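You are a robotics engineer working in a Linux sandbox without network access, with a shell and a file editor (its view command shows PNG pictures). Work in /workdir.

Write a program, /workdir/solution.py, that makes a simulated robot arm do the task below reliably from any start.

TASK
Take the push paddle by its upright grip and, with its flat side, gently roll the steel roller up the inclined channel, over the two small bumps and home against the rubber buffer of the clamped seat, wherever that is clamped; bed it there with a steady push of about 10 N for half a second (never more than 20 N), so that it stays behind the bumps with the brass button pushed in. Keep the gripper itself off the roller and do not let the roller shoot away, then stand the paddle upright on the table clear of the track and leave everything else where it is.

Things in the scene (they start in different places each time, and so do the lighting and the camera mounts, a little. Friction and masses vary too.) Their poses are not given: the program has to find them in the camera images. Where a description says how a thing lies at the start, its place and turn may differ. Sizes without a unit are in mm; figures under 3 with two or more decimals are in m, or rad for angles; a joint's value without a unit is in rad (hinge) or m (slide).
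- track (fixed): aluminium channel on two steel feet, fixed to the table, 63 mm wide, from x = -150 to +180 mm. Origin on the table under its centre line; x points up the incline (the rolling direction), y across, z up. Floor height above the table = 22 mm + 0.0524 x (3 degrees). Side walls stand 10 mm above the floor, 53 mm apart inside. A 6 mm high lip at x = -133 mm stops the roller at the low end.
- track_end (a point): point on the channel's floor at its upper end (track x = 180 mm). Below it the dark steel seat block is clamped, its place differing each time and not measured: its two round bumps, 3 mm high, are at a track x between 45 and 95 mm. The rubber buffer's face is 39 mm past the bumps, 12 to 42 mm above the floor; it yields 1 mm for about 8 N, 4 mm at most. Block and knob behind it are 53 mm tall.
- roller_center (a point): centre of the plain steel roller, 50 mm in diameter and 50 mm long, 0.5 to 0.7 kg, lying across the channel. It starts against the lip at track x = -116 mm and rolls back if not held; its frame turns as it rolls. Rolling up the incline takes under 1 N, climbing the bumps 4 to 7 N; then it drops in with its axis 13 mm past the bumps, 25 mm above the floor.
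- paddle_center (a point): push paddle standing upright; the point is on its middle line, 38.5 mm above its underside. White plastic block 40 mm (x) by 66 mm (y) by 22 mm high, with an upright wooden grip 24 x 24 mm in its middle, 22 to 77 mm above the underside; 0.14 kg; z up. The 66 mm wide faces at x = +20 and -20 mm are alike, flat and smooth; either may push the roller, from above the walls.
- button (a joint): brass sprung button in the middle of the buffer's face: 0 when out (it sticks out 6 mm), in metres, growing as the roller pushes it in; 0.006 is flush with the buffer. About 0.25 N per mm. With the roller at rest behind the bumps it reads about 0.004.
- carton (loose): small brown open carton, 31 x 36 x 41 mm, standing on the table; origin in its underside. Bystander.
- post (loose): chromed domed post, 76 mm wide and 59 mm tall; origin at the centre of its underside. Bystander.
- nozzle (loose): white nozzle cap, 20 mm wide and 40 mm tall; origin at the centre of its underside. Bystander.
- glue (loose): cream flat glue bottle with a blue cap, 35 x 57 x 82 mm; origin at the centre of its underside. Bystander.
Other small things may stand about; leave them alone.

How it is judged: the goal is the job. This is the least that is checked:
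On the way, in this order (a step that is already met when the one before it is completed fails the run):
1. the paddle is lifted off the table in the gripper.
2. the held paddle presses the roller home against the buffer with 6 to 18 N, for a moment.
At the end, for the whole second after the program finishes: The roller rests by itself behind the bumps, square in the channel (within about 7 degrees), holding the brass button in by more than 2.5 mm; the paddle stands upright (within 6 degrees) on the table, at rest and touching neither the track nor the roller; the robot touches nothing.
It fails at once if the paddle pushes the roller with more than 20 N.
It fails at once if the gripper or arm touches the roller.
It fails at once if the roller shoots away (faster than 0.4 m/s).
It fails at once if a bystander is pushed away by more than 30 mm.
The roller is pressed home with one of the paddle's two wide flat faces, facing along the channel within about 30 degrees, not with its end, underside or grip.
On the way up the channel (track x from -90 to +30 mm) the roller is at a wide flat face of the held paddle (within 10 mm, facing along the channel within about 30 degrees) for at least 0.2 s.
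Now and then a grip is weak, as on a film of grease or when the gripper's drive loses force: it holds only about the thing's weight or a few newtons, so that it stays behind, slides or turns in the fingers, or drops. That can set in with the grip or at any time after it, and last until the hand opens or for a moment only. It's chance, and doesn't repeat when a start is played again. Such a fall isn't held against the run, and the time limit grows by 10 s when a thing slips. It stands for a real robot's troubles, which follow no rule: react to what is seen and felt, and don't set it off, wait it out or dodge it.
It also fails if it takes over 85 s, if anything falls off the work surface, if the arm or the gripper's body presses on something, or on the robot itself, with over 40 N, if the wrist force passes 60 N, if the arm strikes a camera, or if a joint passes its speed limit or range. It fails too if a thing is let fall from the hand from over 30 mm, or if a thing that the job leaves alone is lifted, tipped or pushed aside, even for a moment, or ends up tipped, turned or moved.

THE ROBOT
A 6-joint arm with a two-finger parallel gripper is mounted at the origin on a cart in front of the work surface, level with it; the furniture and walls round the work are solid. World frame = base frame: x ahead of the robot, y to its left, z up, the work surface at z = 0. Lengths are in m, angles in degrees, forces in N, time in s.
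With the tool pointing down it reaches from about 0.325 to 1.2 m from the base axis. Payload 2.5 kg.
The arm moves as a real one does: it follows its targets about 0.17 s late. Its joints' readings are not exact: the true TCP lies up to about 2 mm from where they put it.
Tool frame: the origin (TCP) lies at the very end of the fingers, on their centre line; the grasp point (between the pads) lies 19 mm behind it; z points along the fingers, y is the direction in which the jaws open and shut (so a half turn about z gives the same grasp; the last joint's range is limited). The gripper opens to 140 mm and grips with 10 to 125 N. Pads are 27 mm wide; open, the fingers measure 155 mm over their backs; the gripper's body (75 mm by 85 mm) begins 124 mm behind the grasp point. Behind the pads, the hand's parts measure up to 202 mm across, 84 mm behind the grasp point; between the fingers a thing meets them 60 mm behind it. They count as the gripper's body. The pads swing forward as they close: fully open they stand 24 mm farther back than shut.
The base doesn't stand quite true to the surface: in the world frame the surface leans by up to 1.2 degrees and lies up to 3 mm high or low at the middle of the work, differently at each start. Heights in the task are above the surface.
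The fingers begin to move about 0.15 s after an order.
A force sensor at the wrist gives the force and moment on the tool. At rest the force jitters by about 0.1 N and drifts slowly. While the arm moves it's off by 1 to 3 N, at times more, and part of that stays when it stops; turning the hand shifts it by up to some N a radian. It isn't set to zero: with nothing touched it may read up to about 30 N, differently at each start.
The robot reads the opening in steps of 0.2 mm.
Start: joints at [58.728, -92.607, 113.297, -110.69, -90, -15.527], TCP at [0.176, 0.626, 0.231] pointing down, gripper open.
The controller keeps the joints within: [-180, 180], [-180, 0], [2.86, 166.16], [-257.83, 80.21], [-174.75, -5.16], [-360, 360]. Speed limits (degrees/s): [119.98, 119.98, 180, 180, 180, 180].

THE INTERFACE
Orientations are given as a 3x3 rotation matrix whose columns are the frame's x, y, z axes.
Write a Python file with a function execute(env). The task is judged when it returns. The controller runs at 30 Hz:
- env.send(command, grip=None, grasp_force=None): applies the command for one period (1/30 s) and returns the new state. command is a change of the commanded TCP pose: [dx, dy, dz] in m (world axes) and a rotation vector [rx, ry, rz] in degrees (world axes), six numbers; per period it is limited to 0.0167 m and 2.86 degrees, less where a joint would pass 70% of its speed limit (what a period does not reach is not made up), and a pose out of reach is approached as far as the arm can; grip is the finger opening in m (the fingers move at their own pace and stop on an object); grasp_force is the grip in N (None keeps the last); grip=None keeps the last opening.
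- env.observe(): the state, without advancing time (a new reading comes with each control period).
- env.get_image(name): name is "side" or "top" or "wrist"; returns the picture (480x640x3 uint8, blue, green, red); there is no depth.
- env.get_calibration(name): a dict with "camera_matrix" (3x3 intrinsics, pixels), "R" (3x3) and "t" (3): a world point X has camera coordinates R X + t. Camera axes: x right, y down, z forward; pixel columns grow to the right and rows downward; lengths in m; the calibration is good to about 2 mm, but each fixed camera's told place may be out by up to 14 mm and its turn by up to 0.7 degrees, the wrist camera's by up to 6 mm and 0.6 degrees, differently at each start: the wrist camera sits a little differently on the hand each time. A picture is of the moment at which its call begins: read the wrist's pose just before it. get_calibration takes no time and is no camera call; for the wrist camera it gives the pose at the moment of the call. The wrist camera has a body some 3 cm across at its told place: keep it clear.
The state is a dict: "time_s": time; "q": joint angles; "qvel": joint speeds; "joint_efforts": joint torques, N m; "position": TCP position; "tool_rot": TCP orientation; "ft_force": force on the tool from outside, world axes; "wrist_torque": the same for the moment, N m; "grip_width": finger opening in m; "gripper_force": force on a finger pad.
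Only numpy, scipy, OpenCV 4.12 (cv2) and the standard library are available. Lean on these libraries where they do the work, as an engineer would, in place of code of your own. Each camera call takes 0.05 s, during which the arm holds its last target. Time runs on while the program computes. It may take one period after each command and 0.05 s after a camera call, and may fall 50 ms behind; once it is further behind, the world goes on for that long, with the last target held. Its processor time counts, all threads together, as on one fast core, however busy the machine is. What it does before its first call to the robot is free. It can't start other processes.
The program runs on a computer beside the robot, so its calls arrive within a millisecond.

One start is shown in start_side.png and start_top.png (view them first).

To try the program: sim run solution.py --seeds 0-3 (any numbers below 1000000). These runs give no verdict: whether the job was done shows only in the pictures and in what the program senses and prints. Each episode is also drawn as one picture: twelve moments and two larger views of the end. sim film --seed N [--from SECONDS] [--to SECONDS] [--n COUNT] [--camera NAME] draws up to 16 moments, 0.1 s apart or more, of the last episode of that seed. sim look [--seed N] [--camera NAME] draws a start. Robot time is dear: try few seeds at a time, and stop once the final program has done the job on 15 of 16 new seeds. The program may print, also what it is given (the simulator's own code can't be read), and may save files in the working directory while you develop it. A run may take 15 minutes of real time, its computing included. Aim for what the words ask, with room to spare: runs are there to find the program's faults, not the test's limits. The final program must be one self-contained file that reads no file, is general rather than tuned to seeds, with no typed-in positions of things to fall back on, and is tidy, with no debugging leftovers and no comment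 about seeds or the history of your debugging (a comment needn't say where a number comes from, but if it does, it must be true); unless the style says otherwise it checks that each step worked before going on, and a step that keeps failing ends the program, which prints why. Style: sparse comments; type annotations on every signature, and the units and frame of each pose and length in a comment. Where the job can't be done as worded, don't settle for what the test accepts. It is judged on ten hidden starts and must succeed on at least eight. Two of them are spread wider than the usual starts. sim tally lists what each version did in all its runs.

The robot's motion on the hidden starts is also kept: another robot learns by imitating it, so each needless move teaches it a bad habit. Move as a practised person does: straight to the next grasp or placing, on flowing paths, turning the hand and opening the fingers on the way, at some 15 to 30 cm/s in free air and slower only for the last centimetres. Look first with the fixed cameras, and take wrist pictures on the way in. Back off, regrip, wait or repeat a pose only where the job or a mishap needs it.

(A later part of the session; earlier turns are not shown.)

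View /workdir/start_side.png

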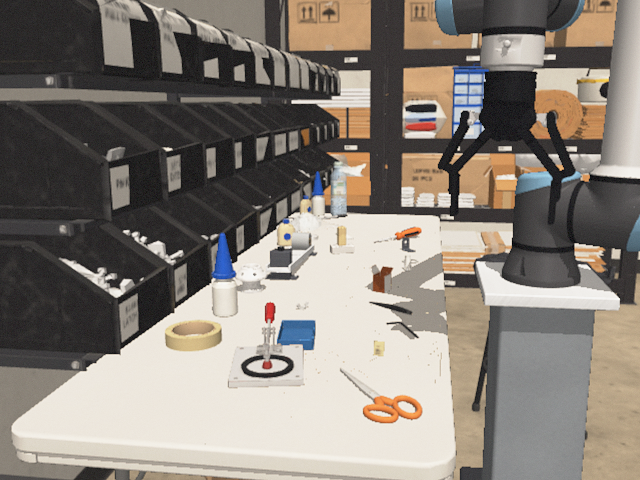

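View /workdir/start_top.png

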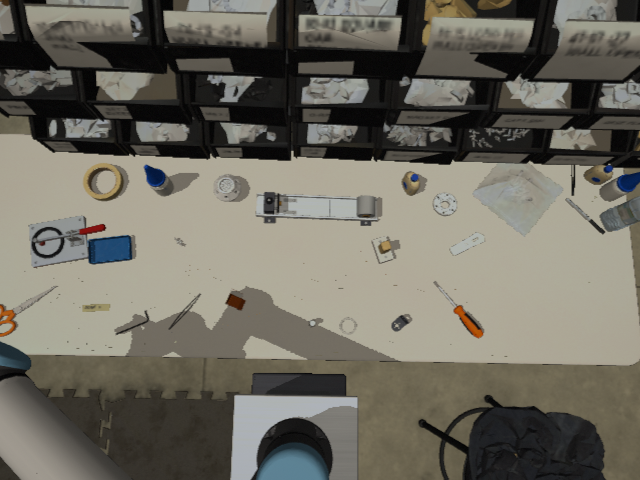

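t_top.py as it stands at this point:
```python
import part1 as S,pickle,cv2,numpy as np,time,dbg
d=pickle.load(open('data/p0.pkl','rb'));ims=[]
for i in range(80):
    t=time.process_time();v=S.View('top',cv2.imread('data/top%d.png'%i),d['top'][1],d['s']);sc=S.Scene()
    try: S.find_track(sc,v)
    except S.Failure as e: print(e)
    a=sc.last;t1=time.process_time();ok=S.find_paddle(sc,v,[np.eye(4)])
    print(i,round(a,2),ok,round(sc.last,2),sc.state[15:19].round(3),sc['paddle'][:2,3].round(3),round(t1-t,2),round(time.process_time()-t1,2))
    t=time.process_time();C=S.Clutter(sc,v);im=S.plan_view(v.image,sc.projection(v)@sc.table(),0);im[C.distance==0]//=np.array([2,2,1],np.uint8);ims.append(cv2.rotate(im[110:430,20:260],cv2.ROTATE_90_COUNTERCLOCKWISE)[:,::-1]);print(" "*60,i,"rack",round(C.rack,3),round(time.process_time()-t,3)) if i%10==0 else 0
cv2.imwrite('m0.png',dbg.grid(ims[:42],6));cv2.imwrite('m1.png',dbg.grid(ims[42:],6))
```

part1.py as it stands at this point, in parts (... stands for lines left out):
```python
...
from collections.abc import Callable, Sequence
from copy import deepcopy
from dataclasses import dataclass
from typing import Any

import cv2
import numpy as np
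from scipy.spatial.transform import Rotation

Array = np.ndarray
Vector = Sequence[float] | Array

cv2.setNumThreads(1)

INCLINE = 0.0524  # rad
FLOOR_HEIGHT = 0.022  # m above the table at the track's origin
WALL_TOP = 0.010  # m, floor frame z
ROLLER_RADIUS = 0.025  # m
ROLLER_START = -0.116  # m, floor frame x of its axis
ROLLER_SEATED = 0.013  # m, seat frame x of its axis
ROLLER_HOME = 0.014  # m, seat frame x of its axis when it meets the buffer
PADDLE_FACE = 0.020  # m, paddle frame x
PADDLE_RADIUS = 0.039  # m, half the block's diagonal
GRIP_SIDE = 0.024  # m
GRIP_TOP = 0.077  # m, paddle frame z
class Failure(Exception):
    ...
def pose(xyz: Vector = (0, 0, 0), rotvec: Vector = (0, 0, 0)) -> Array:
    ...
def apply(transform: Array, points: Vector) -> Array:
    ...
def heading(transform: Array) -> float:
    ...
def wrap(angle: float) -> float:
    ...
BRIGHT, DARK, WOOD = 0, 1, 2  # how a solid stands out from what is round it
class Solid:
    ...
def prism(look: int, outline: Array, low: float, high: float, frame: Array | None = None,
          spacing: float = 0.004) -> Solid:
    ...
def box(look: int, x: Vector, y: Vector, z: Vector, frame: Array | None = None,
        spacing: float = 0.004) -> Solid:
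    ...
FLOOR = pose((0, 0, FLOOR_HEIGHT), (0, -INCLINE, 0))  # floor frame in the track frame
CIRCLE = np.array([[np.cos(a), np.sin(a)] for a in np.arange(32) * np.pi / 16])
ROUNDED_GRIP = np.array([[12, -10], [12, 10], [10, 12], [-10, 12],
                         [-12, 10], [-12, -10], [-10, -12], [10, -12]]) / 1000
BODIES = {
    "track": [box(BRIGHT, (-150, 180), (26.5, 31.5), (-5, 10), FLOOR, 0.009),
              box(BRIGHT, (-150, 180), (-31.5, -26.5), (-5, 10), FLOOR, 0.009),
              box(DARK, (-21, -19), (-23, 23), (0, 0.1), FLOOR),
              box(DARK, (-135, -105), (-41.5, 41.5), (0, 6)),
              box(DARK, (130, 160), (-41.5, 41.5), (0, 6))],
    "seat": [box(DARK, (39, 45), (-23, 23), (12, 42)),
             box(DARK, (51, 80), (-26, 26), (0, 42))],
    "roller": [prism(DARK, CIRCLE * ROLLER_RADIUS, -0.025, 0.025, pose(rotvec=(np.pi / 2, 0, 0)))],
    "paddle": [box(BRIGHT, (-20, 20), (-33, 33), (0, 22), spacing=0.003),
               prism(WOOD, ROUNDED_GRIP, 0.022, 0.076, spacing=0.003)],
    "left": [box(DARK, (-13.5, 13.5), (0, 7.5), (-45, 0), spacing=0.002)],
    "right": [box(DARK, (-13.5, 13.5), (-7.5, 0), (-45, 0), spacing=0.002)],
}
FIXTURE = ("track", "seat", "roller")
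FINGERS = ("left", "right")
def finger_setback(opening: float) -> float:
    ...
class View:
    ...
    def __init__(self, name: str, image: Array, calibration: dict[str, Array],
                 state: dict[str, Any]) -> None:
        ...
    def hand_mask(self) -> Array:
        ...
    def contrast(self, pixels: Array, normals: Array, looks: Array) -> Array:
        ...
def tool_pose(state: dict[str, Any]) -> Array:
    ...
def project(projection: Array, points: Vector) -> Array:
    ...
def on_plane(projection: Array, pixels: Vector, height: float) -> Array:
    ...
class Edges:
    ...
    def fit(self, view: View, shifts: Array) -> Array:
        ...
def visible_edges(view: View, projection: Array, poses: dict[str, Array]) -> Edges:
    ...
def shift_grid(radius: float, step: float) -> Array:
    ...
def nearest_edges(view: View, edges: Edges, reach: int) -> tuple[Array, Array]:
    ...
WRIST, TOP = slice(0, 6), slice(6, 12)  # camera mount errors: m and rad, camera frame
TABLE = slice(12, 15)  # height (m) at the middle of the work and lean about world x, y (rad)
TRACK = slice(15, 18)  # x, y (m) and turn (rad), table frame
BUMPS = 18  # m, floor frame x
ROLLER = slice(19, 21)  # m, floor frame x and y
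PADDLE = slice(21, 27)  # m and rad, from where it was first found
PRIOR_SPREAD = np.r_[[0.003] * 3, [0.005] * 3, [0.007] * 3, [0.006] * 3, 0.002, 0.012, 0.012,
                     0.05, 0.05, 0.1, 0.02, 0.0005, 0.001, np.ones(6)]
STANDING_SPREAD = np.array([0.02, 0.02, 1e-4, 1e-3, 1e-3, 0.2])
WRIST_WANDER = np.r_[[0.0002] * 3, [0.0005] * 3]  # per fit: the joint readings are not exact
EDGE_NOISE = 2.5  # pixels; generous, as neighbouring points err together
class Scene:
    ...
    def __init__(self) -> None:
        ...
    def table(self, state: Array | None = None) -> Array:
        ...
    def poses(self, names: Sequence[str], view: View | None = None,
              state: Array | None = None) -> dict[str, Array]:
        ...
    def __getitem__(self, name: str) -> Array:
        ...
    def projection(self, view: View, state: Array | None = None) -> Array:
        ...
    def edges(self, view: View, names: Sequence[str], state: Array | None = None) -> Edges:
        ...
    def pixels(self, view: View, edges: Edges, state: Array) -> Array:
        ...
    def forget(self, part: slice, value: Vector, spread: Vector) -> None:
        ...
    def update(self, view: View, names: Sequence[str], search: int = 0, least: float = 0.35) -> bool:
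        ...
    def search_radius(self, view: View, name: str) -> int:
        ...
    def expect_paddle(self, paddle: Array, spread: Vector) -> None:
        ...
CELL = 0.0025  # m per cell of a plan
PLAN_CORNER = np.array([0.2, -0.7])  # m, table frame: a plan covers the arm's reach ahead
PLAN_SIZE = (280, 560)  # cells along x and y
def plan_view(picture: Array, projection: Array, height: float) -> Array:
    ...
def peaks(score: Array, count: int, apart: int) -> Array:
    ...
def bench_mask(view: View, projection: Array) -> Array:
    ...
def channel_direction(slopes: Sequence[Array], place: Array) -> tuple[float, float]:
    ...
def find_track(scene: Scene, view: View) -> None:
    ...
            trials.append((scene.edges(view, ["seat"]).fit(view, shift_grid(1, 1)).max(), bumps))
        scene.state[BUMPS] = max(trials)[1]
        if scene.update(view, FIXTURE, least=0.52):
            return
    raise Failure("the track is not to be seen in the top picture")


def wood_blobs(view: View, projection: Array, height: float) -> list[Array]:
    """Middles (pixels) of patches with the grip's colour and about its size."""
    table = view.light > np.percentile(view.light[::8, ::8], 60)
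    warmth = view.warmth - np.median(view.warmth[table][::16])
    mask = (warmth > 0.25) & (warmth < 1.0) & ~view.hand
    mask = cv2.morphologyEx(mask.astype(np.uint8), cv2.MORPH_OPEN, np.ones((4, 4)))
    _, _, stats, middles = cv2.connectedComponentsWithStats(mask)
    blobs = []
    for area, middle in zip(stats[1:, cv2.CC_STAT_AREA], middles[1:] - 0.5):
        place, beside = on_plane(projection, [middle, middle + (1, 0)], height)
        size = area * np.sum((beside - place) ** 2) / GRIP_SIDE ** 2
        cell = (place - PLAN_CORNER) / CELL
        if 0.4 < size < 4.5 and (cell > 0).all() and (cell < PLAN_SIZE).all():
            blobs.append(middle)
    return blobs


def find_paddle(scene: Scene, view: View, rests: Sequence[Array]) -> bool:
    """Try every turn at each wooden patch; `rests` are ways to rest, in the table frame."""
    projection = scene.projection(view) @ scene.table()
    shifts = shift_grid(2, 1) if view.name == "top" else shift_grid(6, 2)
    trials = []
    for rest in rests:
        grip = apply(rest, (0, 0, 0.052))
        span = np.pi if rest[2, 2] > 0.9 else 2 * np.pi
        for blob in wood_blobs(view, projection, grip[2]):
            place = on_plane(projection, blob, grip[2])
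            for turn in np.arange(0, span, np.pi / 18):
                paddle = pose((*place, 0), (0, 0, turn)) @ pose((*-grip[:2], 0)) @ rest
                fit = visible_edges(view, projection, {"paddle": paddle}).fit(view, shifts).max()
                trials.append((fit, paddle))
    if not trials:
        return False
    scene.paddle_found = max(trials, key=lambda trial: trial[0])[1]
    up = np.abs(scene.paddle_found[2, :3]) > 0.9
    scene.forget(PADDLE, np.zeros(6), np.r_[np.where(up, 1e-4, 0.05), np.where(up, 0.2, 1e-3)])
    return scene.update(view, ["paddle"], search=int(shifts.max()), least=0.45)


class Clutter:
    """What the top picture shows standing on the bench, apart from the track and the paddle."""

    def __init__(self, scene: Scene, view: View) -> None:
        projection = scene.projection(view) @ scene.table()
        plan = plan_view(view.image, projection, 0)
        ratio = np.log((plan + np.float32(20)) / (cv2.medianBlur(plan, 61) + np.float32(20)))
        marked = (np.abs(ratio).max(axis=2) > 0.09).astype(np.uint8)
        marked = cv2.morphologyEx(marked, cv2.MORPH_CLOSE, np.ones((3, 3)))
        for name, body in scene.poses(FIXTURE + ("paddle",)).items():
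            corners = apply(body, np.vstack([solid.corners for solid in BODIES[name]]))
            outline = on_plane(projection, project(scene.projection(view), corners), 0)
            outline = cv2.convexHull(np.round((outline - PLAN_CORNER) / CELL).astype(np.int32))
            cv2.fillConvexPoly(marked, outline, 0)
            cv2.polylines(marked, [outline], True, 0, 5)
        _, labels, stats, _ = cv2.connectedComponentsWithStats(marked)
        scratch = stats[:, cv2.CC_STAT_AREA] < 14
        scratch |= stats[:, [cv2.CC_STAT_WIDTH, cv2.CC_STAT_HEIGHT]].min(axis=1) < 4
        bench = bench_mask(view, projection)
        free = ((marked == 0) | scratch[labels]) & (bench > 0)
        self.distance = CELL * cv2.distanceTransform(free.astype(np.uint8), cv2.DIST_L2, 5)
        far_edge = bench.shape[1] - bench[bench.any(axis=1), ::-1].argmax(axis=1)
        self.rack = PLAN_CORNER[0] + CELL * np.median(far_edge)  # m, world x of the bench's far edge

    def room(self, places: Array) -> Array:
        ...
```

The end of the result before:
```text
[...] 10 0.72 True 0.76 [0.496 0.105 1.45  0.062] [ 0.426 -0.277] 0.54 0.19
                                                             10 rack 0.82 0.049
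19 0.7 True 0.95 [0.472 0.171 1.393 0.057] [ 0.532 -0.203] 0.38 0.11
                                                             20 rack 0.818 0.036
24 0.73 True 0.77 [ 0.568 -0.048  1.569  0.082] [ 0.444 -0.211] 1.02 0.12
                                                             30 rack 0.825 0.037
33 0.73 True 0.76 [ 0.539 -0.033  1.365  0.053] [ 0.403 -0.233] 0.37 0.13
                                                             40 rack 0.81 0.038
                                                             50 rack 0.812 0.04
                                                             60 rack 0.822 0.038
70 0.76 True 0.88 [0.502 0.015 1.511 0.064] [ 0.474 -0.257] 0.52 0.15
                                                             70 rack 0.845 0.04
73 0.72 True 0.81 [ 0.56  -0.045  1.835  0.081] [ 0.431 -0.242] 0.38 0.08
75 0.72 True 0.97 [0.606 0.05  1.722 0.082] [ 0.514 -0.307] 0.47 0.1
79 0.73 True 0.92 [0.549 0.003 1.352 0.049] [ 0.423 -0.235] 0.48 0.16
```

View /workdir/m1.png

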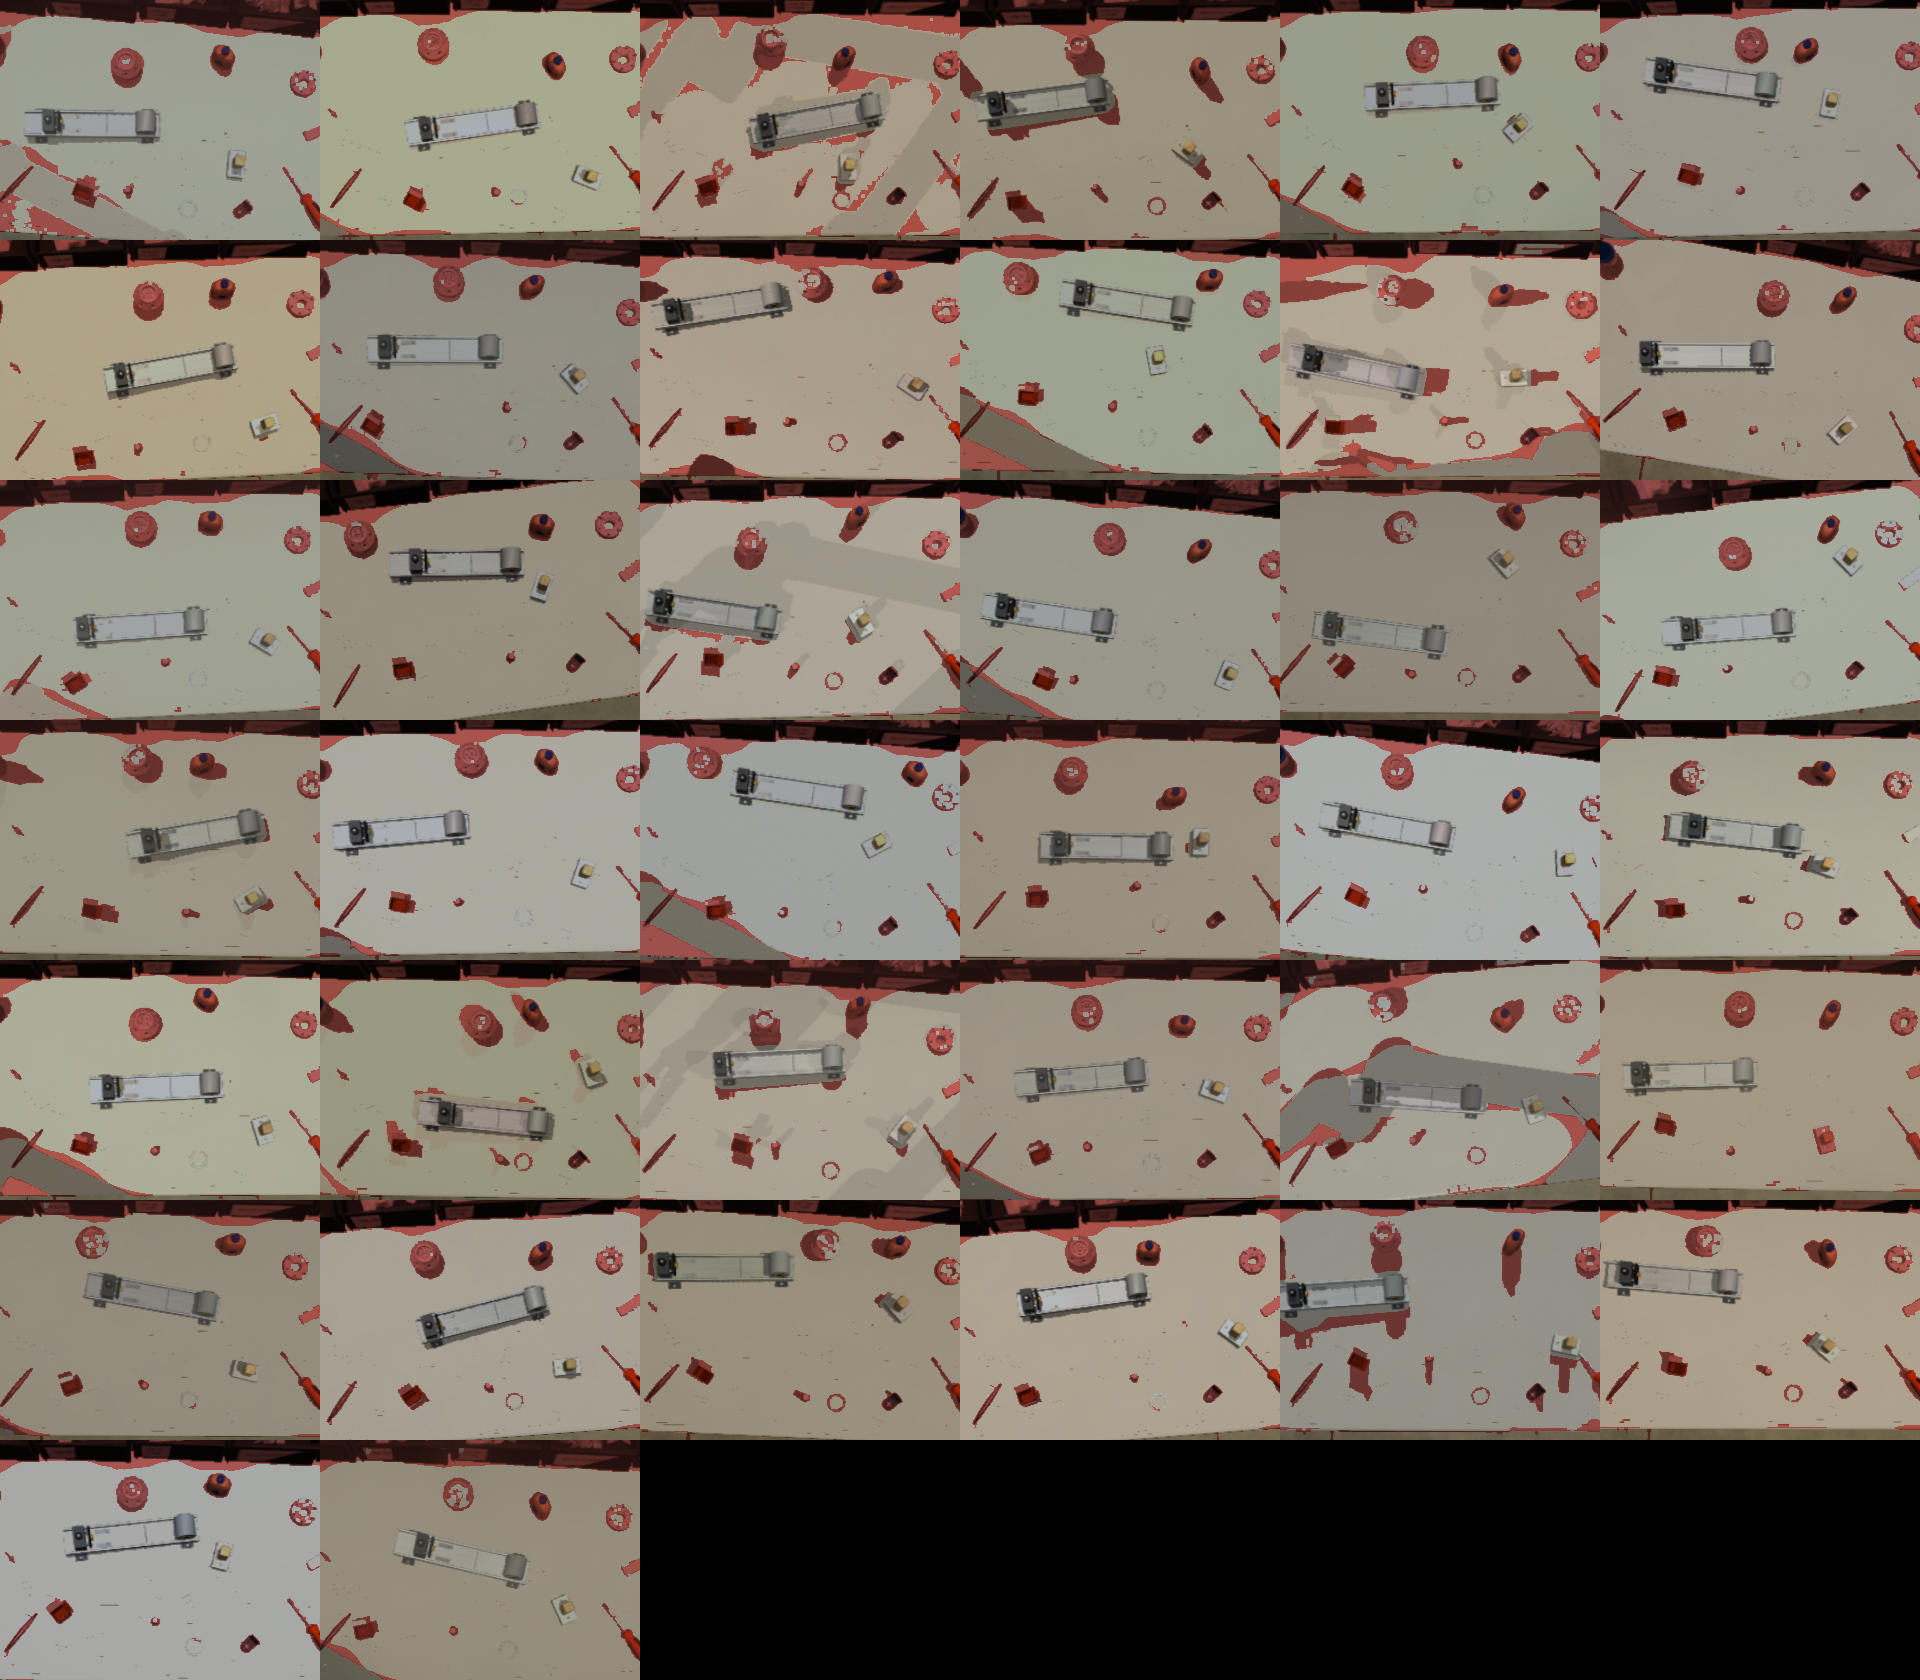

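```bash
cd /workdir; cat > t_pad.py <<'E'
import part1 as S,pickle,cv2,numpy as np,time,dbg
d=pickle.load(open('data/p0.pkl','rb'));ims=[]
wb=S.wood_blobs
for i in range(80):
    v=S.View('top',cv2.imread('data/top%d.png'%i),d['top'][1],d['s']);sc=S.Scene()
    P=sc.projection(v);r=[]
    for b in wb(v,P,.052):
        S.wood_blobs=lambda *a:[b];S.find_paddle(sc,v,[np.eye(4)]);r.append((round(sc.last,2),*(int(x) for x in b)))
    r.sort(reverse=True)
    if len(r)<2 or r[0][0]-r[1][0]<.25: print(i,r)
E
python3 t_pad.py
```

```text
6 [(0.7, 367, 221), (0.48, 234, 276), (0.37, 104, 295), (0.34, 467, 308)]
10 [(0.75, 416, 286), (0.56, 225, 306), (0.52, 87, 231), (0.31, 83, 178), (0.28, 103, 308), (0.19, 105, 190)]
15 [(0.68, 376, 254), (0.52, 96, 214), (0.48, 245, 299), (0.44, 470, 316), (0.36, 385, 172), (0.35, 395, 175), (0.27, 106, 293)]
25 [(0.78, 417, 263), (0.54, 89, 219), (0.39, 84, 174), (0.35, 267, 282), (0.33, 100, 186), (0.31, 102, 156), (0.28, 115, 171)]
35 [(0.78, 393, 284), (0.55, 246, 309), (0.51, 91, 226), (0.22, 469, 311)]
38 [(0.71, 416, 265), (0.54, 256, 303)]
61 [(0.85, 416, 272)]
71 [(0.51, 97, 219), (0.5, 229, 286), (0.36, 111, 156), (0.33, 123, 169), (0.2, 473, 308)]
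72 [(0.78, 402, 288), (0.54, 234, 305), (0.53, 87, 225), (0.33, 99, 304), (0.31, 95, 162), (0.28, 98, 192), (0.27, 80, 179), (0.26, 112, 177)]
```

```bash
cd /workdir; cat > t_pad2.py <<'E'
import part1 as S,pickle,cv2,numpy as np,time,dbg
d=pickle.load(open('data/p0.pkl','rb'));ims=[];r=[]
for i in range(80):
    v=S.View('top',cv2.imread('data/top%d.png'%i),d['top'][1],d['s']);sc=S.Scene()
    S.find_paddle(sc,v,[np.eye(4)]);p=S.apply(sc['paddle'],(0,0,.06)) if i!=71 else (.4,-.189,.06)
    u,w=np.round(S.project(sc.projection(v),p)).astype(int)
    t=np.median(v.warmth[v.light>np.percentile(v.light,60)]);r.append((round(float(np.median(v.warmth[w-2:w+3,u-2:u+3])-t),2),round(float(np.median(v.warmth[w-2:w+3,u-2:u+3])-np.median(v.warmth[w-20:w+20,u-20:u+20])),2),round(float(t),2),i))
r.sort();print(r[:12],r[-4:])
E
python3 t_pad2.py
```

```text
[(0.28, 0.28, 0.18, 71), (0.29, 0.29, 0.07, 51), (0.29, 0.29, 0.22, 48), (0.3, 0.3, 0.05, 22), (0.3, 0.3, 0.17, 25), (0.31, 0.31, 0.06, 42), (0.31, 0.31, 0.13, 60), (0.32, 0.31, 0.12, 34), (0.32, 0.32, -0.03, 24), (0.32, 0.32, 0.0, 62), (0.32, 0.32, 0.16, 19), (0.32, 0.32, 0.16, 63)] [(0.43, 0.43, 0.18, 18), (0.44, 0.44, 0.09, 36), (0.45, 0.44, 0.11, 65), (0.5, 0.5, -0.04, 32)]
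```

```bash
cd /workdir; python3 - <<'E'
s=open('part1.py').read()
s=s.replace("def wood_blobs(view: View, projection: Array, height: float) -> list[Array]:","def wood_blobs(view: View, projection: Array, height: float, margin: float) -> list[Array]:")
s=s.replace('"""Middles (pixels) of patches with the grip\'s colour and about its size."""','"""Middles (pixels) of patches of about the grip\'s size, warmer than the table by `margin`."""')
s=s.replace("(warmth > 0.25) & (warmth < 1.0)","(warmth > margin) & (warmth < 0.75)")
a=s.index("def find_paddle");b=s.index("class Clutter")
s=s[:a]+'''def find_paddle(scene: Scene, view: View, rests: Sequence[Array]) -> bool:
    """Try every turn at each wooden patch; `rests` are poses it may rest in, table frame."""
    projection = scene.projection(view) @ scene.table()
    shifts = shift_grid(2, 1) if view.name == "top" else shift_grid(6, 2)
    for margin in (0.17, 0.26, 0.1):
        trials = []
        for rest in rests:
            grip = apply(rest, (0, 0, 0.052))
            span = np.pi if rest[2, 2] > 0.9 else 2 * np.pi
            for blob in wood_blobs(view, projection, grip[2], margin):
                place = on_plane(projection, blob, grip[2])
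                for turn in np.arange(0, span, np.pi / 14):
                    paddle = pose((*place, 0), (0, 0, turn)) @ pose((*-grip[:2], 0)) @ rest
                    fit = visible_edges(view, projection, {"paddle": paddle}).fit(view, shifts).max()
                    trials.append((fit, paddle))
        if trials:
            paddle = max(trials, key=lambda trial: trial[0])[1]
            up = np.abs(paddle[2, :3]) > 0.9
            scene.expect_paddle(scene.table() @ paddle,
                                np.r_[np.where(up, 1e-4, 0.05), np.where(up, 0.2, 1e-3)])
            if scene.update(view, ["paddle"], search=int(shifts.max()), least=0.58):
                return True
    return False


'''+s[b:]
s=s.replace("CELL * np.median(far_edge)","CELL * np.percentile(far_edge, 25)")
open('part1.py','w').write(s)
E
OMP_NUM_THREADS=1 python3 t_top.py | awk '$4<0.72 || $(NF)>0.2|| /not/ || /False/'
cat > part2.py <<'E'


# ---------------------------------------------------------------- moving

PERIOD = 1 / 30  # s
LAG = 0.17  # s by which the arm trails its targets
TURN_RADIUS = 0.17  # m of path that a turn of one rad counts as
GRIP_FORCE = 60.0  # N
DOWN = pose(rotvec=(np.pi, 0, 0))  # tool frame pointing down, its x along the parent's


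def hand_pose(hand: Array) -> Array:
    """Tool pose from hand coordinates: TCP x, y, z (m), heading, lean about world x, y (rad)."""
    return pose(hand[:3], (*hand[4:], 0)) @ pose(rotvec=(0, 0, hand[3])) @ DOWN


def hand_coordinates(tool: Array, near: float) -> Array:
    """Inverse of hand_pose, with the heading nearest to `near` (rad)."""
    up = -tool[:3, 2]
    lean = np.cross((0, 0, 1), up)
    lean *= np.arccos(np.clip(up[2], -1, 1)) / (np.linalg.norm(lean) + 1e-12)
    return np.r_[tool[:3, 3], near + wrap(heading(pose(rotvec=-lean) @ tool) - near), lean[:2]]


class Path:
    """Straight runs through hand coordinates with rounded corners, timed for gentle motion."""

    def __init__(self, hands: Sequence[Array], rounding: Sequence[float]) -> None:
        self.scale = np.r_[1, 1, 1, [TURN_RADIUS] * 3]
        knots = np.array(hands) * self.scale
        lengths = np.linalg.norm(np.diff(knots, axis=0), axis=1) + 1e-9
        shares = np.linspace(0, 1, 20, endpoint=False)[:, None]
        pieces, start = [], knots[0]
        for i, radius in enumerate(rounding, 1):
            before = min(radius / lengths[i - 1], 0.95 if i == 1 else 0.5)
            after = min(radius / lengths[i], 0.95 if i == len(rounding) else 0.5)
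            entry = knots[i] + before * (knots[i - 1] - knots[i])
            leave = knots[i] + after * (knots[i + 1] - knots[i])
            pieces += [start + shares * (entry - start),
                       (1 - shares) ** 2 * entry + 2 * shares * (1 - shares) * knots[i] + shares ** 2 * leave]
            start = leave
        self.points = np.vstack(pieces + [start + shares * (knots[-1] - start), knots[-1]])

    def timing(self, speed: float, braking: float, first_speed: float, last_speed: float,
               creep: float) -> tuple[Array, Array]:
        """Times (s) and the places along the path then; m/s, m/s^2, last `creep` m at last_speed."""
        reach = np.r_[0, np.cumsum(np.linalg.norm(np.diff(self.points, axis=0), axis=1) + 1e-9)]
        stations = np.linspace(0, reach[-1], 300)
        places = np.interp(stations, reach, np.arange(len(reach)))
        gap = stations[1]
        bend = np.linalg.norm(np.diff(self.at(places) * self.scale, 2, axis=0), axis=1) / gap ** 2
        bend = uniform_filter1d(np.pad(bend, 1), 9)
        squares = np.minimum(speed ** 2, 1.0 / (bend + 1e-6))
        squares[stations >= reach[-1] - creep] = last_speed ** 2
        squares[0] = first_speed ** 2
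        squares = np.minimum.accumulate(squares - 2 * 0.6 * stations) + 2 * 0.6 * stations
        squares = np.minimum.accumulate((squares + 2 * braking * stations)[::-1])[::-1] - 2 * braking * stations
        speeds = np.sqrt(np.maximum(squares, 0))
        return np.r_[0, np.cumsum(2 * gap / (speeds[1:] + speeds[:-1] + 1e-9))], places

    def at(self, place: float | Array) -> Array:
        return np.stack([np.interp(place, np.arange(len(self.points)), column)
                         for column in self.points.T], axis=-1) / self.scale


class Arm:
    """Keeps the commanded pose and runs paths against the clock."""

    def __init__(self, env: Any) -> None:
        self.env = env
        self.state = env.observe()
        self.target = hand_coordinates(self.tool, 0.0)
        self.opening: float | None = None  # m

    @property
    def tool(self) -> Array:
        return tool_pose(self.state)

    @property
    def hand(self) -> Array:
        return hand_coordinates(self.tool, self.target[3])

    @property
    def time(self) -> float:
        return self.state["time_s"]

    @property
    def force(self) -> Array:
        return self.state["ft_force"]

    def step(self, target: Array) -> None:
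        change = target - self.target
        change /= max(1, np.linalg.norm(change[:3]) / 0.0125, np.linalg.norm(change[3:]) / 0.045)
        turn = hand_pose(self.target + change)[:3, :3] @ hand_pose(self.target)[:3, :3].T
        command = np.r_[change[:3], Rotation.from_matrix(turn).as_rotvec(degrees=True)]
        self.state = self.env.send(command, grip=self.opening, grasp_force=GRIP_FORCE)
        self.target = self.target + change

    def hold(self, duration: float) -> None:
        for _ in range(round(duration / PERIOD)):
            self.step(self.target)

    def halt(self) -> None:
        """Draw the target back to where the arm is."""
        here = self.hand
        while np.abs(self.target - here).max() > 1e-6:
            self.step(here)

    def look(self, name: str) -> View:
        self.state = self.env.observe()
        calibration = self.env.get_calibration(name)
        return View(name, self.env.get_image(name), calibration, self.state)

    def move(self, route: Callable[[], list[Array]], rounding: Sequence[float] = (),
             speed: float = 0.25, braking: float = 0.5, first_speed: float = 0.0,
             last_speed: float = 0.0, creep: float = 0.0,
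             watch: Callable[[], bool] | None = None) -> bool:
        """Run through the route, which may shift on the way; False if `watch` called a stop."""
        start = self.target
        path = Path([start] + route(), rounding)
        times, places = path.timing(speed, braking, first_speed, last_speed, creep)
        began = self.env.observe()["time_s"]
        offset = np.zeros(6)
        while True:
            elapsed = self.env.observe()["time_s"] + PERIOD - began
            place = np.interp(elapsed, times, places)
            shifted = Path([start] + route(), rounding)
            offset = 0.8 * (offset + path.at(place) - shifted.at(place))
            path = shifted
            self.step(path.at(place) + offset)
            if watch is not None and watch():
                return False
            if elapsed >= times[-1] and np.abs((self.target - path.at(place)) * path.scale).max() < 2e-4:
                return True


# ---------------------------------------------------------------- the job

GRASP_HEIGHT = 0.043  # m, paddle frame z of the finger tips: they then pass above the roller
PUSH_HEIGHT = 0.0165  # m, floor frame z of the paddle's underside
APPROACH_OPENING = 0.056  # m
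CLUTTER_HEIGHT = 0.094  # m, table frame z that clears the tallest bystander
CAMERA_REACH = 0.09  # m, tool frame x of the camera's outer side
PRESS_FORCE = 10.0  # N
BUMP_SPEED = 0.03  # m/s
HELD_SPREAD = (0.001, 0.004, 0.008, 0.06, 0.02, 0.02)  # m and rad, paddle frame


class Slip(Exception):
    """The paddle has moved in the fingers or left them."""


class Job:
    def __init__(self, env: Any) -> None:
        self.arm = Arm(env)
        self.scene = Scene()
        self.top = self.arm.look("top")
        find_track(self.scene, self.top)
        if not find_paddle(self.scene, self.top, [np.eye(4)]):
            raise Failure("the paddle is not to be seen in the top picture")
        self.clutter = Clutter(self.scene, self.top)
        self.home = self.scene["paddle"]
        self.held = np.eye(4)  # paddle frame in the tool frame
        self.held_seen = np.eye(4)  # the same as the camera measured it at the grasp
        self.held_opening = GRIP_SIDE
        self.push_heading = 0.0  # rad, world frame, of the hand while it pushes
        self.last_look = 0.0  # s
        self.sunk = 0.0  # m by which the paddle has slid out of the fingers
        self.bedded = False

    # Poses of the hand

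    def grasp_hand(self, turn: float, above: float = 0.0) -> Array:
        """Hand at the paddle's grip or `above` it (m), with the heading nearest to `turn`."""
        tool = self.scene["paddle"] @ pose((0, 0, GRASP_HEIGHT + above), (0, 0, np.pi / 2)) @ DOWN
        if abs(wrap(heading(tool) - turn)) > np.pi / 2:
            tool = tool @ pose(rotvec=(0, 0, np.pi))
        return hand_coordinates(tool, turn)

    def carrying(self, place: Vector, turn: float) -> Array:
        """Hand that holds the paddle upright at a place (m, table frame) with a heading (rad)."""
        tool = self.scene.table() @ pose(place, (0, 0, turn)) @ DOWN @ pose(-self.held[:3, 3])
        return hand_coordinates(tool, turn)

    def on_table(self, point: Array) -> Array:
        """A world point in the table frame."""
        return apply(np.linalg.inv(self.scene.table()), point)

    def paddle_place(self) -> Array:
        """Where the held paddle is being sent; m, table frame."""
        return self.on_table((hand_pose(self.arm.target) @ self.held)[:3, 3])

    def channel_place(self, roller: float, across: float = 0.0, height: float = PUSH_HEIGHT) -> Array:
        """Paddle's place (table frame) with its face on a roller at floor frame x = roller; m."""
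        return self.on_table(apply(self.scene["floor"], (roller - ROLLER_RADIUS - PADDLE_FACE, across, height)))

    def pushing(self, roller: float, across: float = 0.0, height: float = PUSH_HEIGHT) -> Array:
        turn = self.scene.state[TRACK][2] + np.pi / 2
        turn += np.pi * round((self.push_heading - turn) / np.pi)
        return self.carrying(self.channel_place(roller, across, height), turn)

    def progress(self) -> float:
        """Floor frame x (m) of a roller that touches the held paddle."""
        paddle = np.linalg.inv(self.scene["floor"]) @ self.arm.tool @ self.held
        return float(paddle[0, 3] + PADDLE_FACE + ROLLER_RADIUS)

    def clear_of_rack(self, x: Array, turn: Array) -> Array:
        """Whether the camera keeps off the rack with the TCP at world x (m) and a heading (rad)."""
        return (x + CAMERA_REACH * np.cos(turn) < self.clutter.rack - 0.09) | (np.cos(turn) < 0.3)

    def choose_headings(self) -> float:
        """Of the two ways to grasp and the two to push, take the pair with the least turning."""
        now = self.arm.target[3]
        paddle, track = self.scene["paddle"], self.scene["track"]
        farthest = max(paddle[0, 3], *apply(track, [(-0.18, 0, 0), (0.06, 0, 0)])[:, 0])
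        options = []
        for grasp in heading(paddle) + np.pi * np.arange(-2.5, 3):
            for push in heading(track) + np.pi * np.arange(-2.5, 3):
                cost = 0.5 * abs(grasp - now) + abs(push - grasp)
                blocked = not self.clear_of_rack(farthest, np.linspace(grasp, push, 12)).all()
                options.append((blocked, cost, grasp, push))
        _, _, grasp, self.push_heading = min(options)
        return grasp

    # Watching

    def guard(self, limit: float = 14.0) -> Callable[[], bool]:
        """A watch that is true once the wrist force has changed by `limit` N."""
        rest = self.arm.force
        return lambda: bool(np.linalg.norm(self.arm.force - rest) > limit)

    def measure_hold(self, view: View, expected: Array, search: int) -> Array | None:
        """Paddle frame in the tool frame as the wrist camera sees it."""
        scene = deepcopy(self.scene)
        scene.expect_paddle(view.tool @ expected, HELD_SPREAD)
        if not scene.update(view, ["paddle"], search, least=0.45):
            return None
        LOG("hold", scene.last)
        return np.linalg.inv(view.tool) @ scene["paddle"]

    def feel_hold(self) -> None:
        state = self.arm.state
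        if abs(state["grip_width"] - self.held_opening) > 0.002 or state["gripper_force"] < 0.4 * GRIP_FORCE:
            raise Slip("the grip gave way")

    def see_hold(self) -> View:
        view = self.arm.look("wrist")
        self.last_look = self.arm.time
        seen = self.measure_hold(view, self.held_seen, 6)
        if seen is None:
            raise Slip("the paddle is not where it was in the fingers")
        change = np.linalg.inv(self.held_seen) @ seen
        LOG("change", change[:3, 3] * 1e3, Rotation.from_matrix(change[:3, :3]).as_rotvec(degrees=True))
        if np.linalg.norm(change[:3, 3]) > 0.004 or np.linalg.norm(change[:2, 2]) > 0.07:
            raise Slip("the paddle slid in the fingers")
        return view

    def hold_watch(self, limit: float = 14.0, interval: float = 0.4) -> Callable[[], bool]:
        """A force guard (N) that also checks the grip, by sight every `interval` s."""
        struck = self.guard(limit)

        def watch() -> bool:
            self.feel_hold()
            if struck():
                raise Slip("the paddle struck something")
            if self.arm.time > self.last_look + interval:
                self.see_hold()
            return False
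        return watch

    # Steps

    def approach(self) -> None:
        """Pass over the track, sharpening the estimate on the way, and come down round the grip."""
        arm, scene = self.arm, self.scene
        turn = self.choose_headings()
        middle = scene["track"][:2, 3] + (0, 0.05)
        middle *= np.clip(np.linalg.norm(middle), 0.45, 0.54) / np.linalg.norm(middle)
        share = np.linalg.norm(middle - arm.target[:2])
        share /= share + np.linalg.norm(middle - scene["paddle"][:2, 3])
        over = np.r_[middle, 0.17, arm.target[3] + 1.15 * share * (turn - arm.target[3]), 0, 0]
        seen = {"left": 0, "track": 0, "paddle": 0}
        struck = self.guard()

        def watch() -> bool:
            here = arm.hand
            near = np.linalg.norm(here[:2] - middle) < 0.2 or seen["left"]
            if near and here[2] > 0.085 and arm.time > self.last_look + 0.36:
                view = arm.look("wrist")
                self.last_look = arm.time
                for names in (FINGERS, FIXTURE, ("paddle",)):
                    if names != FINGERS or seen["left"] < 2:
                        seen[names[0]] += scene.update(view, names, scene.search_radius(view, names[0]))
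                        LOG("update", names[0], scene.last, scene.state * 1e3)
                if seen["left"] >= 2:
                    arm.opening = APPROACH_OPENING
            return struck() or (here[2] < 0.1 and not all(seen.values()))

        if not arm.move(lambda: [over, self.grasp_hand(turn, 0.075), self.grasp_hand(turn)], (0.3, 0.04),
                        speed=0.29, braking=0.3, watch=watch):
            arm.halt()
            raise Failure(f"stopped on the way to the paddle; sightings: {seen}")
        self.home = scene["paddle"]

    def set_fingers(self, opening: float) -> None:
        """Order an opening (m) and wait until the fingers have stopped."""
        self.arm.opening = opening
        self.arm.hold(0.2)
        for _ in range(45):
            before = self.arm.state["grip_width"]
            self.arm.hold(PERIOD)
            if abs(self.arm.state["grip_width"] - before) < 1e-4:
                break

    def grasp(self) -> None:
        arm = self.arm
        self.set_fingers(0.0)
        self.held_opening = arm.state["grip_width"]
        if abs(self.held_opening - GRIP_SIDE) > 0.003:
            raise Slip("the fingers did not close flat on the grip")
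        standing = np.linalg.inv(arm.tool) @ self.scene["paddle"]
        square = pose((standing[0, 3], 0, standing[2, 3]),
                      (0, 0, np.sign(standing[1, 0]) * np.pi / 2)) @ DOWN
        seen = self.measure_hold(arm.look("wrist"), square, 6)
        if seen is None:
            raise Slip("the paddle is not to be seen in the fingers")
        self.held, self.held_seen = square, seen
        LOG("held", standing[:3, 3] * 1e3, seen[:3, 3] * 1e3, Rotation.from_matrix(square[:3, :3].T @ seen[:3, :3]).as_rotvec(degrees=True))
        self.last_look = arm.time

    def travel_height(self, start: Array, end: Array, least: float) -> float:
        """Table frame z (m) at which the paddle clears all on the line between two places."""
        line = np.linspace(start, end, 30)
        if self.clutter.room(line).min() < PADDLE_RADIUS + 0.006:
            return CLUTTER_HEIGHT
        return least

    def track_room(self, places: Array) -> Array:
        """Distance (m) of places in the table frame from the track with its feet."""
        local = apply(np.linalg.inv(self.scene["track"]) @ self.scene.table(), places)
        return np.linalg.norm(np.maximum(np.abs(local[..., :2] - (0.015, 0)) - (0.165, 0.042), 0), axis=-1)

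    def bring_to_roller(self) -> None:
        """Lift the paddle and bring its face up to the roller from behind."""
        start, turn = self.paddle_place(), self.arm.target[3]
        gap = 0.038
        entry = self.channel_place(ROLLER_START - gap)
        height = self.travel_height(start, entry, entry[2] + 0.006)
        crossing = self.track_room(np.linspace(start, entry, 30)).min() < PADDLE_RADIUS + 0.002
        if crossing or height == CLUTTER_HEIGHT:
            gap, height = 0.008, max(height, 0.078)
            entry = self.channel_place(ROLLER_START - gap)
        LOG("carry", gap, height)
        behind = self.pushing(ROLLER_START - gap)
        route = [self.carrying((*start[:2], height), turn), behind + (0, 0, height - entry[2], 0, 0, 0)]
        rounding = [0.022, 0.02]
        if height > 0.06:
            route.append(behind + (0, 0, 0.003, 0, 0, 0))
            rounding.append(0.006)
        route.append(self.pushing(ROLLER_START + 0.003))
        self.arm.move(lambda: route, rounding, speed=0.2, braking=0.35, last_speed=0.025, creep=0.007,
                      watch=self.hold_watch())

    def roll_up(self, first_speed: float) -> None:
        """Roll it up the channel, braking less than gravity would, and ease it over the bumps."""
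        bumps = self.scene.state[BUMPS]
        end = self.pushing(bumps - 0.018)
        if self.progress() < bumps - 0.02:
            self.arm.move(lambda: [end], speed=0.11, braking=0.16, first_speed=first_speed,
                          last_speed=BUMP_SPEED, watch=self.hold_watch(10.0))
        end = self.pushing(bumps + ROLLER_HOME - 0.004)
        self.arm.move(lambda: [end], speed=BUMP_SPEED, braking=0.1, first_speed=BUMP_SPEED, last_speed=0.005,
                      watch=self.hold_watch(13.0, np.inf))

    def press(self) -> None:
        """Creep on until the buffer is felt, then keep the push steady."""
        arm = self.arm
        along = self.scene["floor"][:3, 0]
        readings = []
        for _ in range(4):
            arm.step(arm.target + np.r_[along * 0.004 * PERIOD, 0, 0, 0])
            readings.append(arm.force)
        rest = np.mean(readings, axis=0)
        steady, began = 0.0, arm.time
        while steady < 0.6:
            push = float((rest - arm.force) @ along)
            beyond = self.progress() - self.scene.state[BUMPS] - ROLLER_HOME
            LOG("press", push, beyond * 1e3)
            self.feel_hold()
            if beyond > 0.009 or arm.time > began + 8:
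                raise Slip("the push on the buffer did not build up")
            steady = steady + PERIOD if abs(push - PRESS_FORCE) < 1.2 else 0.0
            speed = 0.00045 * (PRESS_FORCE - push)
            arm.step(arm.target + np.r_[along * speed * PERIOD, 0, 0, 0])

    def roller_is_seated(self, view: View) -> bool:
        scene = deepcopy(self.scene)
        seated = scene.state[BUMPS] + ROLLER_SEATED
        scene.forget(ROLLER, (seated, 0), (0.01, 0.002))
        ok = scene.update(view, ["roller"], search=6, least=0.45)
        LOG("seated", scene.last, (scene.state[ROLLER][0] - seated) * 1e3)
        return ok and abs(scene.state[ROLLER][0] - seated) < 0.005

    def free_place(self, start: Array, turn: float) -> Array:
        """The handiest clear place to stand the paddle; m, table frame."""
        grid = start[:2] + shift_grid(0.4, 0.01)
        places = np.c_[grid, np.zeros(len(grid))]
        room = np.minimum(self.clutter.room(places), self.track_room(places)) - PADDLE_RADIUS
        distance = np.linalg.norm(grid - start[:2], axis=1)
        local = apply(np.linalg.inv(self.scene["track"]) @ self.scene.table(), np.vstack([start, places]))
        usable = ((room > 0.02) & (np.linalg.norm(grid, axis=1) > 0.38) & (grid[:, 0] < self.clutter.rack - 0.15)
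                  & self.clear_of_rack(grid[:, 0], turn) & (local[1:, 0] <= max(local[0, 0], -0.1)))
        if not usable.any():
            return self.on_table(self.home[:3, 3])
        places, distance, room = places[usable], distance[usable], room[usable]
        blocked = self.clutter.room(np.linspace(start, places, 30)).min(axis=0) < PADDLE_RADIUS + 0.006
        return places[np.argmin(distance + 0.08 * blocked - 0.5 * np.minimum(room, 0.035))]

    def touch_down(self) -> None:
        """Lower the paddle from 3 mm above where it should stand until it does."""
        end = self.arm.target - (0, 0, 0.007, 0, 0, 0)
        rest = []

        def landed() -> bool:
            rest.append(self.arm.force[2])
            return rest[-1] - np.median(rest[:8]) > 3.0 and len(rest) > 4
        touched = not self.arm.move(lambda: [end], speed=0.01, first_speed=0.01, last_speed=0.01, watch=landed)
        LOG("touch", touched, self.on_table((self.arm.tool @ self.held)[:3, 3]) * 1e3)
        self.arm.halt()

    def put_down(self) -> None:
        """Back away from the roller, see that it stays, and stand the paddle beside the track."""
        arm = self.arm
        back = self.scene.state[BUMPS] + ROLLER_HOME - 0.022
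        start, turn = self.channel_place(back, height=PUSH_HEIGHT + 0.006), arm.target[3]
        place = self.free_place(start, turn)
        height = self.travel_height(start, place, start[2])
        LOG("place", place, height)
        route = [self.carrying((*start[:2], z), turn) for z in sorted({start[2], height})]
        route += [self.carrying((*place[:2], z), turn) for z in (height, 0.003)]
        holding = self.hold_watch(20.0)
        checked = []

        def watch() -> bool:
            if not checked and self.progress() < back + 0.011:
                checked.append(self.roller_is_seated(self.see_hold()))
            return checked == [False] or holding()
        self.last_look = arm.time
        self.bedded = arm.move(lambda: route, [0.012] * (len(route) - 2) + [0.022], speed=0.2, braking=0.3,
                               last_speed=0.01, watch=watch)
        if self.bedded:
            self.touch_down()

    def let_go(self) -> None:
        arm = self.arm
        self.scene.expect_paddle(arm.tool @ self.held, (0.003, 0.003, 0.002, 0.02, 0.02, 0.05))
        self.set_fingers(APPROACH_OPENING)
        above = arm.target + (0, 0, 0.075, 0, 0, 0)
        arm.move(lambda: [above], speed=0.2)
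        arm.hold(LAG)
        view = arm.look("wrist")
        ok = self.scene.update(view, ["paddle"], 8)
        LOG("final", ok, self.scene.last, self.scene.state[PADDLE] * 1e3)

    def run(self) -> None:
        self.approach()
        self.grasp()
        self.bring_to_roller()
        self.roll_up(0.025)
        self.press()
        self.put_down()
        self.let_go()


def execute(env: Any) -> None:
    try:
        Job(env).run()
    except (Failure, Slip) as failure:
        print(f"Gave up: {failure}.")
E
sed -i 's/^from scipy.spatial.transform/from scipy.ndimage import uniform_filter1d\n&/' part1.py
cat > harness.py <<'E'

import pickle, os, traceback
_L=[];_E=[None]
def LOG(*a): _L.append((_E[0].observe()['time_s'],)+a)
class Rec:
    def __init__(s,e): s.e=e;s.views=[];s.states=[];s.c=None
    def observe(s): return s.e.observe()
    def send(s,c,grip=None,grasp_force=None):
        r=s.e.send(c,grip=grip,grasp_force=grasp_force);s.states.append((r,c,grip));return r
    def get_calibration(s,n): s.c=s.e.get_calibration(n);s.s=s.e.observe();return s.c
    def get_image(s,n):
        im=s.e.get_image(n);s.views.append((n,s.s,s.c,im));return im
_ex=execute
def execute(env):
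    r=Rec(env);_E[0]=env
    try: _ex(r)
    except Exception: traceback.print_exc()
    os.makedirs('runs',exist_ok=True);n=len(os.listdir('runs'))
    while True:
        try: f=open('runs/r%d.pkl'%n,'xb');break
        except FileExistsError: n+=1
    pickle.dump((r.views,r.states,_L),f);f.close();print('run',n)
E
cat > show.py <<'E'
import pickle,sys,numpy as np
np.set_printoptions(suppress=True,linewidth=220,precision=1)
v,st,L=pickle.load(open('runs/r%s.pkl'%sys.argv[1],'rb'))
k=0
for l in L:
    if l[1]=='press':
        k+=1
        if k%4: continue
    if len(sys.argv)>2 and l[1] in sys.argv[2].split(','): continue
    print(*[round(float(x),3) if isinstance(x,(float,np.floating)) else x for x in l])
E
cat part1.py part2.py harness.py > dev.py; sim run dev.py --seeds 0; python3 show.py 0
```

```text
                                                             0 rack 0.805 0.061
1 0.7 True 0.84 [0.589 0.091 1.765 0.073] [ 0.485 -0.164] 0.27 0.27
6 0.7 True 0.71 [0.653 0.158 1.528 0.061] [ 0.596 -0.153] 0.34 0.09
                                                             10 rack 0.81 0.038
15 0.69 True 0.68 [0.612 0.028 1.329 0.068] [ 0.505 -0.178] 0.24 0.15
                                                             20 rack 0.81 0.043
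                                                             30 rack 0.812 0.04
                                                             40 rack 0.757 0.039
                                                             50 rack 0.802 0.039
                                                             60 rack 0.818 0.038
                                                             70 rack 0.768 0.042
seed 0: ran (16.88 s, 0.13 s of it while the program computed)
  peaks (forces smoothed over 0.04 s; joint_speed as a share of its limit): {'wrist_N': 13.36, 'joint_speed': 0.33}
  printed:
    run 0
seed 0 drawn, picture: /workdir/pics/film_3_0.png
1 run
2.383 update left 0.617 [   1.7    4.1   -0.5   -2.3    1.    -1.2    0.    -0.    -0.3    0.4   -0.5    0.     0.     2.    -1.5  583.5  -38.4 1367.5   72.8 -116.     0.     1.5    0.8   -0.    -0.    -0.    57.4]
2.383 update track 0.791 [   1.7    4.2   -0.5   -2.     0.5   -1.6    1.4   -3.4    0.     3.7    0.9    2.3   -0.4    2.8    1.1  575.6  -34.9 1372.7   72.6 -116.     0.1   -4.7    5.7   -0.    -0.    -0.    60. ]
2.383 update paddle 0 [   1.7    4.2   -0.5   -2.     0.5   -1.6    1.4   -3.4    0.     3.7    0.9    2.3   -0.4    2.8    1.1  575.6  -34.9 1372.7   72.6 -116.     0.1   -4.7    5.7   -0.    -0.    -0.    60. ]
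2.767 update left 0.644 [   1.7    4.2   -0.5   -2.1    0.7   -1.8    1.4   -3.4    0.     3.7    0.9    2.3   -0.5    3.1    1.2  575.5  -34.8 1372.6   72.6 -116.     0.1   -4.7    5.8   -0.    -0.    -0.    60. ]
2.767 update track 0.689 [   1.8    4.4   -0.5   -1.7    0.1   -2.1    0.8   -3.2   -1.3    3.5    0.5    3.4   -1.2    0.1    2.5  576.   -35.7 1374.5   71.9 -115.9    0.1   -4.3    4.7   -0.    -0.    -0.    60.7]
2.767 update paddle 0 [   1.8    4.4   -0.5   -1.7    0.1   -2.1    0.8   -3.2   -1.3    3.5    0.5    3.4   -1.2    0.1    2.5  576.   -35.7 1374.5   71.9 -115.9    0.1   -4.3    4.7   -0.    -0.    -0.    60.7]
3.15 update track 0.717 [   1.5    4.5   -0.5   -1.4    1.1   -2.9    0.7   -3.2   -1.     3.6    0.4    4.1   -1.     3.9    3.3  575.8  -36.  1376.5   72.2 -115.9   -0.2   -4.2    4.1   -0.    -0.    -0.    61.5]
3.15 update paddle 0 [   1.5    4.5   -0.5   -1.4    1.1   -2.9    0.7   -3.2   -1.     3.6    0.4    4.1   -1.     3.9    3.3  575.8  -36.  1376.5   72.2 -115.9   -0.2   -4.2    4.1   -0.    -0.    -0.    61.5]
3.533 update track 0.713 [   1.2    4.5   -0.5   -1.3    1.8   -3.6    0.7   -3.3   -0.9    3.7    0.3    3.8   -1.     4.1    4.   575.6  -36.2 1375.7   72.3 -115.8   -0.3   -4.5    4.1   -0.    -0.    -0.    61.1]
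3.533 update paddle 0 [   1.2    4.5   -0.5   -1.3    1.8   -3.6    0.7   -3.3   -0.9    3.7    0.3    3.8   -1.     4.1    4.   575.6  -36.2 1375.7   72.3 -115.8   -0.3   -4.5    4.1   -0.    -0.    -0.    61.1]
3.917 update track 0.728 [   1.1    4.6   -0.6   -0.6    2.2   -4.     0.6   -3.3   -1.1    3.8    0.3    3.6   -1.     3.     4.7  575.5  -36.3 1375.2   72.2 -115.8   -0.2   -4.7    4.2   -0.    -0.    -0.    60.9]
3.917 update paddle 0.694 [   1.2    4.6   -0.5   -0.8    2.2   -4.2    0.5   -3.1   -1.8    3.8    0.3    6.2   -1.     3.5    4.5  575.5  -36.3 1375.3   72.2 -115.8   -0.2   -3.3    3.7   -0.    -0.    -0.    65.9]
4.3 update track 0.613 [   1.1    4.6   -0.6   -0.5    2.5   -4.4    0.5   -3.1   -2.     3.8    0.3    6.1   -1.     2.5    4.2  575.4  -36.3 1375.    72.2 -115.7   -0.2   -3.4    3.7   -0.    -0.    -0.    66. ]
4.3 update paddle 0.607 [   1.2    4.5   -0.6   -0.8    2.3   -4.3    0.6   -3.1   -1.     3.8    0.2    6.3   -0.9    4.3    5.   575.4  -36.2 1375.5   72.2 -115.7   -0.2   -3.4    3.2   -0.    -0.     0.    69.3]
5.15 hold 0.72
5.15 held [ 0.3 -0.2 43.4] [-0.8 -0.2 45.4] [-0.9 -0.1  0. ]
5.15 carry 0.038 0.034
5.567 hold 0.732
5.567 change [-0.1 -0.3  0.1] [-0.3 -0.   0. ]
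5.983 hold 0.705
5.983 change [-0.1 -0.2  0.2] [-0.3  0.   0.1]
6.4 hold 0.679
6.4 change [-0.  -0.2  0.2] [-0.4  0.   0. ]
6.817 hold 0.688
6.817 change [-0.  -0.5  0.2] [-0.7  0.   0. ]
7.233 hold 0.777
7.233 change [ 0.3 -0.5  0.6] [-0.8  0.1 -0.2]
7.65 hold 0.716
7.65 change [ 0.2 -0.2  1.2] [-0.8  0.1 -0.1]
8.067 hold 0.71
8.067 change [ 0.1 -0.2  1.9] [-1.1  0.  -0.1]
8.483 hold 0.718
8.483 change [ 0.2 -0.2  1.9] [-1.   0.1 -0.1]
8.9 hold 0.723
8.9 change [ 0.1 -0.1  1.7] [-0.9  0.  -0.2]
10.3 press 0.441 -3.758
10.433 press 0.357 -3.126
10.567 press 2.226 -2.658
10.7 press 2.641 -2.196
10.833 press 2.9 -1.758
10.967 press 2.843 -1.336
11.1 press 3.313 -0.903
11.233 press 4.392 -0.557
11.367 press 5.932 -0.328
11.5 press 6.915 -0.084
11.633 press 7.802 0.047
11.767 press 8.43 0.188
11.9 press 8.806 0.28
12.033 press 9.21 0.319
12.167 press 9.385 0.364
12.3 press 9.592 0.381
12.433 press 9.725 0.424
12.467 place [0.5 0.  0. ] 0.045
12.883 hold 0.818
12.883 change [ 0.2 -0.1 -0. ] [-0.3  0.1 -0.2]
12.883 seated 0.534 -0.841
13.3 hold 0.755
13.3 change [-0.  -0.1  0.3] [-0.4 -0.  -0.1]
13.717 hold 0.721
13.717 change [-0.  -0.1  0.5] [-0.5 -0.  -0. ]
14.15 touch True [468.8   1.5   2.2]
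15.533 final True 0.668 [-0.7 -0.5 -1.3  2.1 -0.4 -8. ]
```

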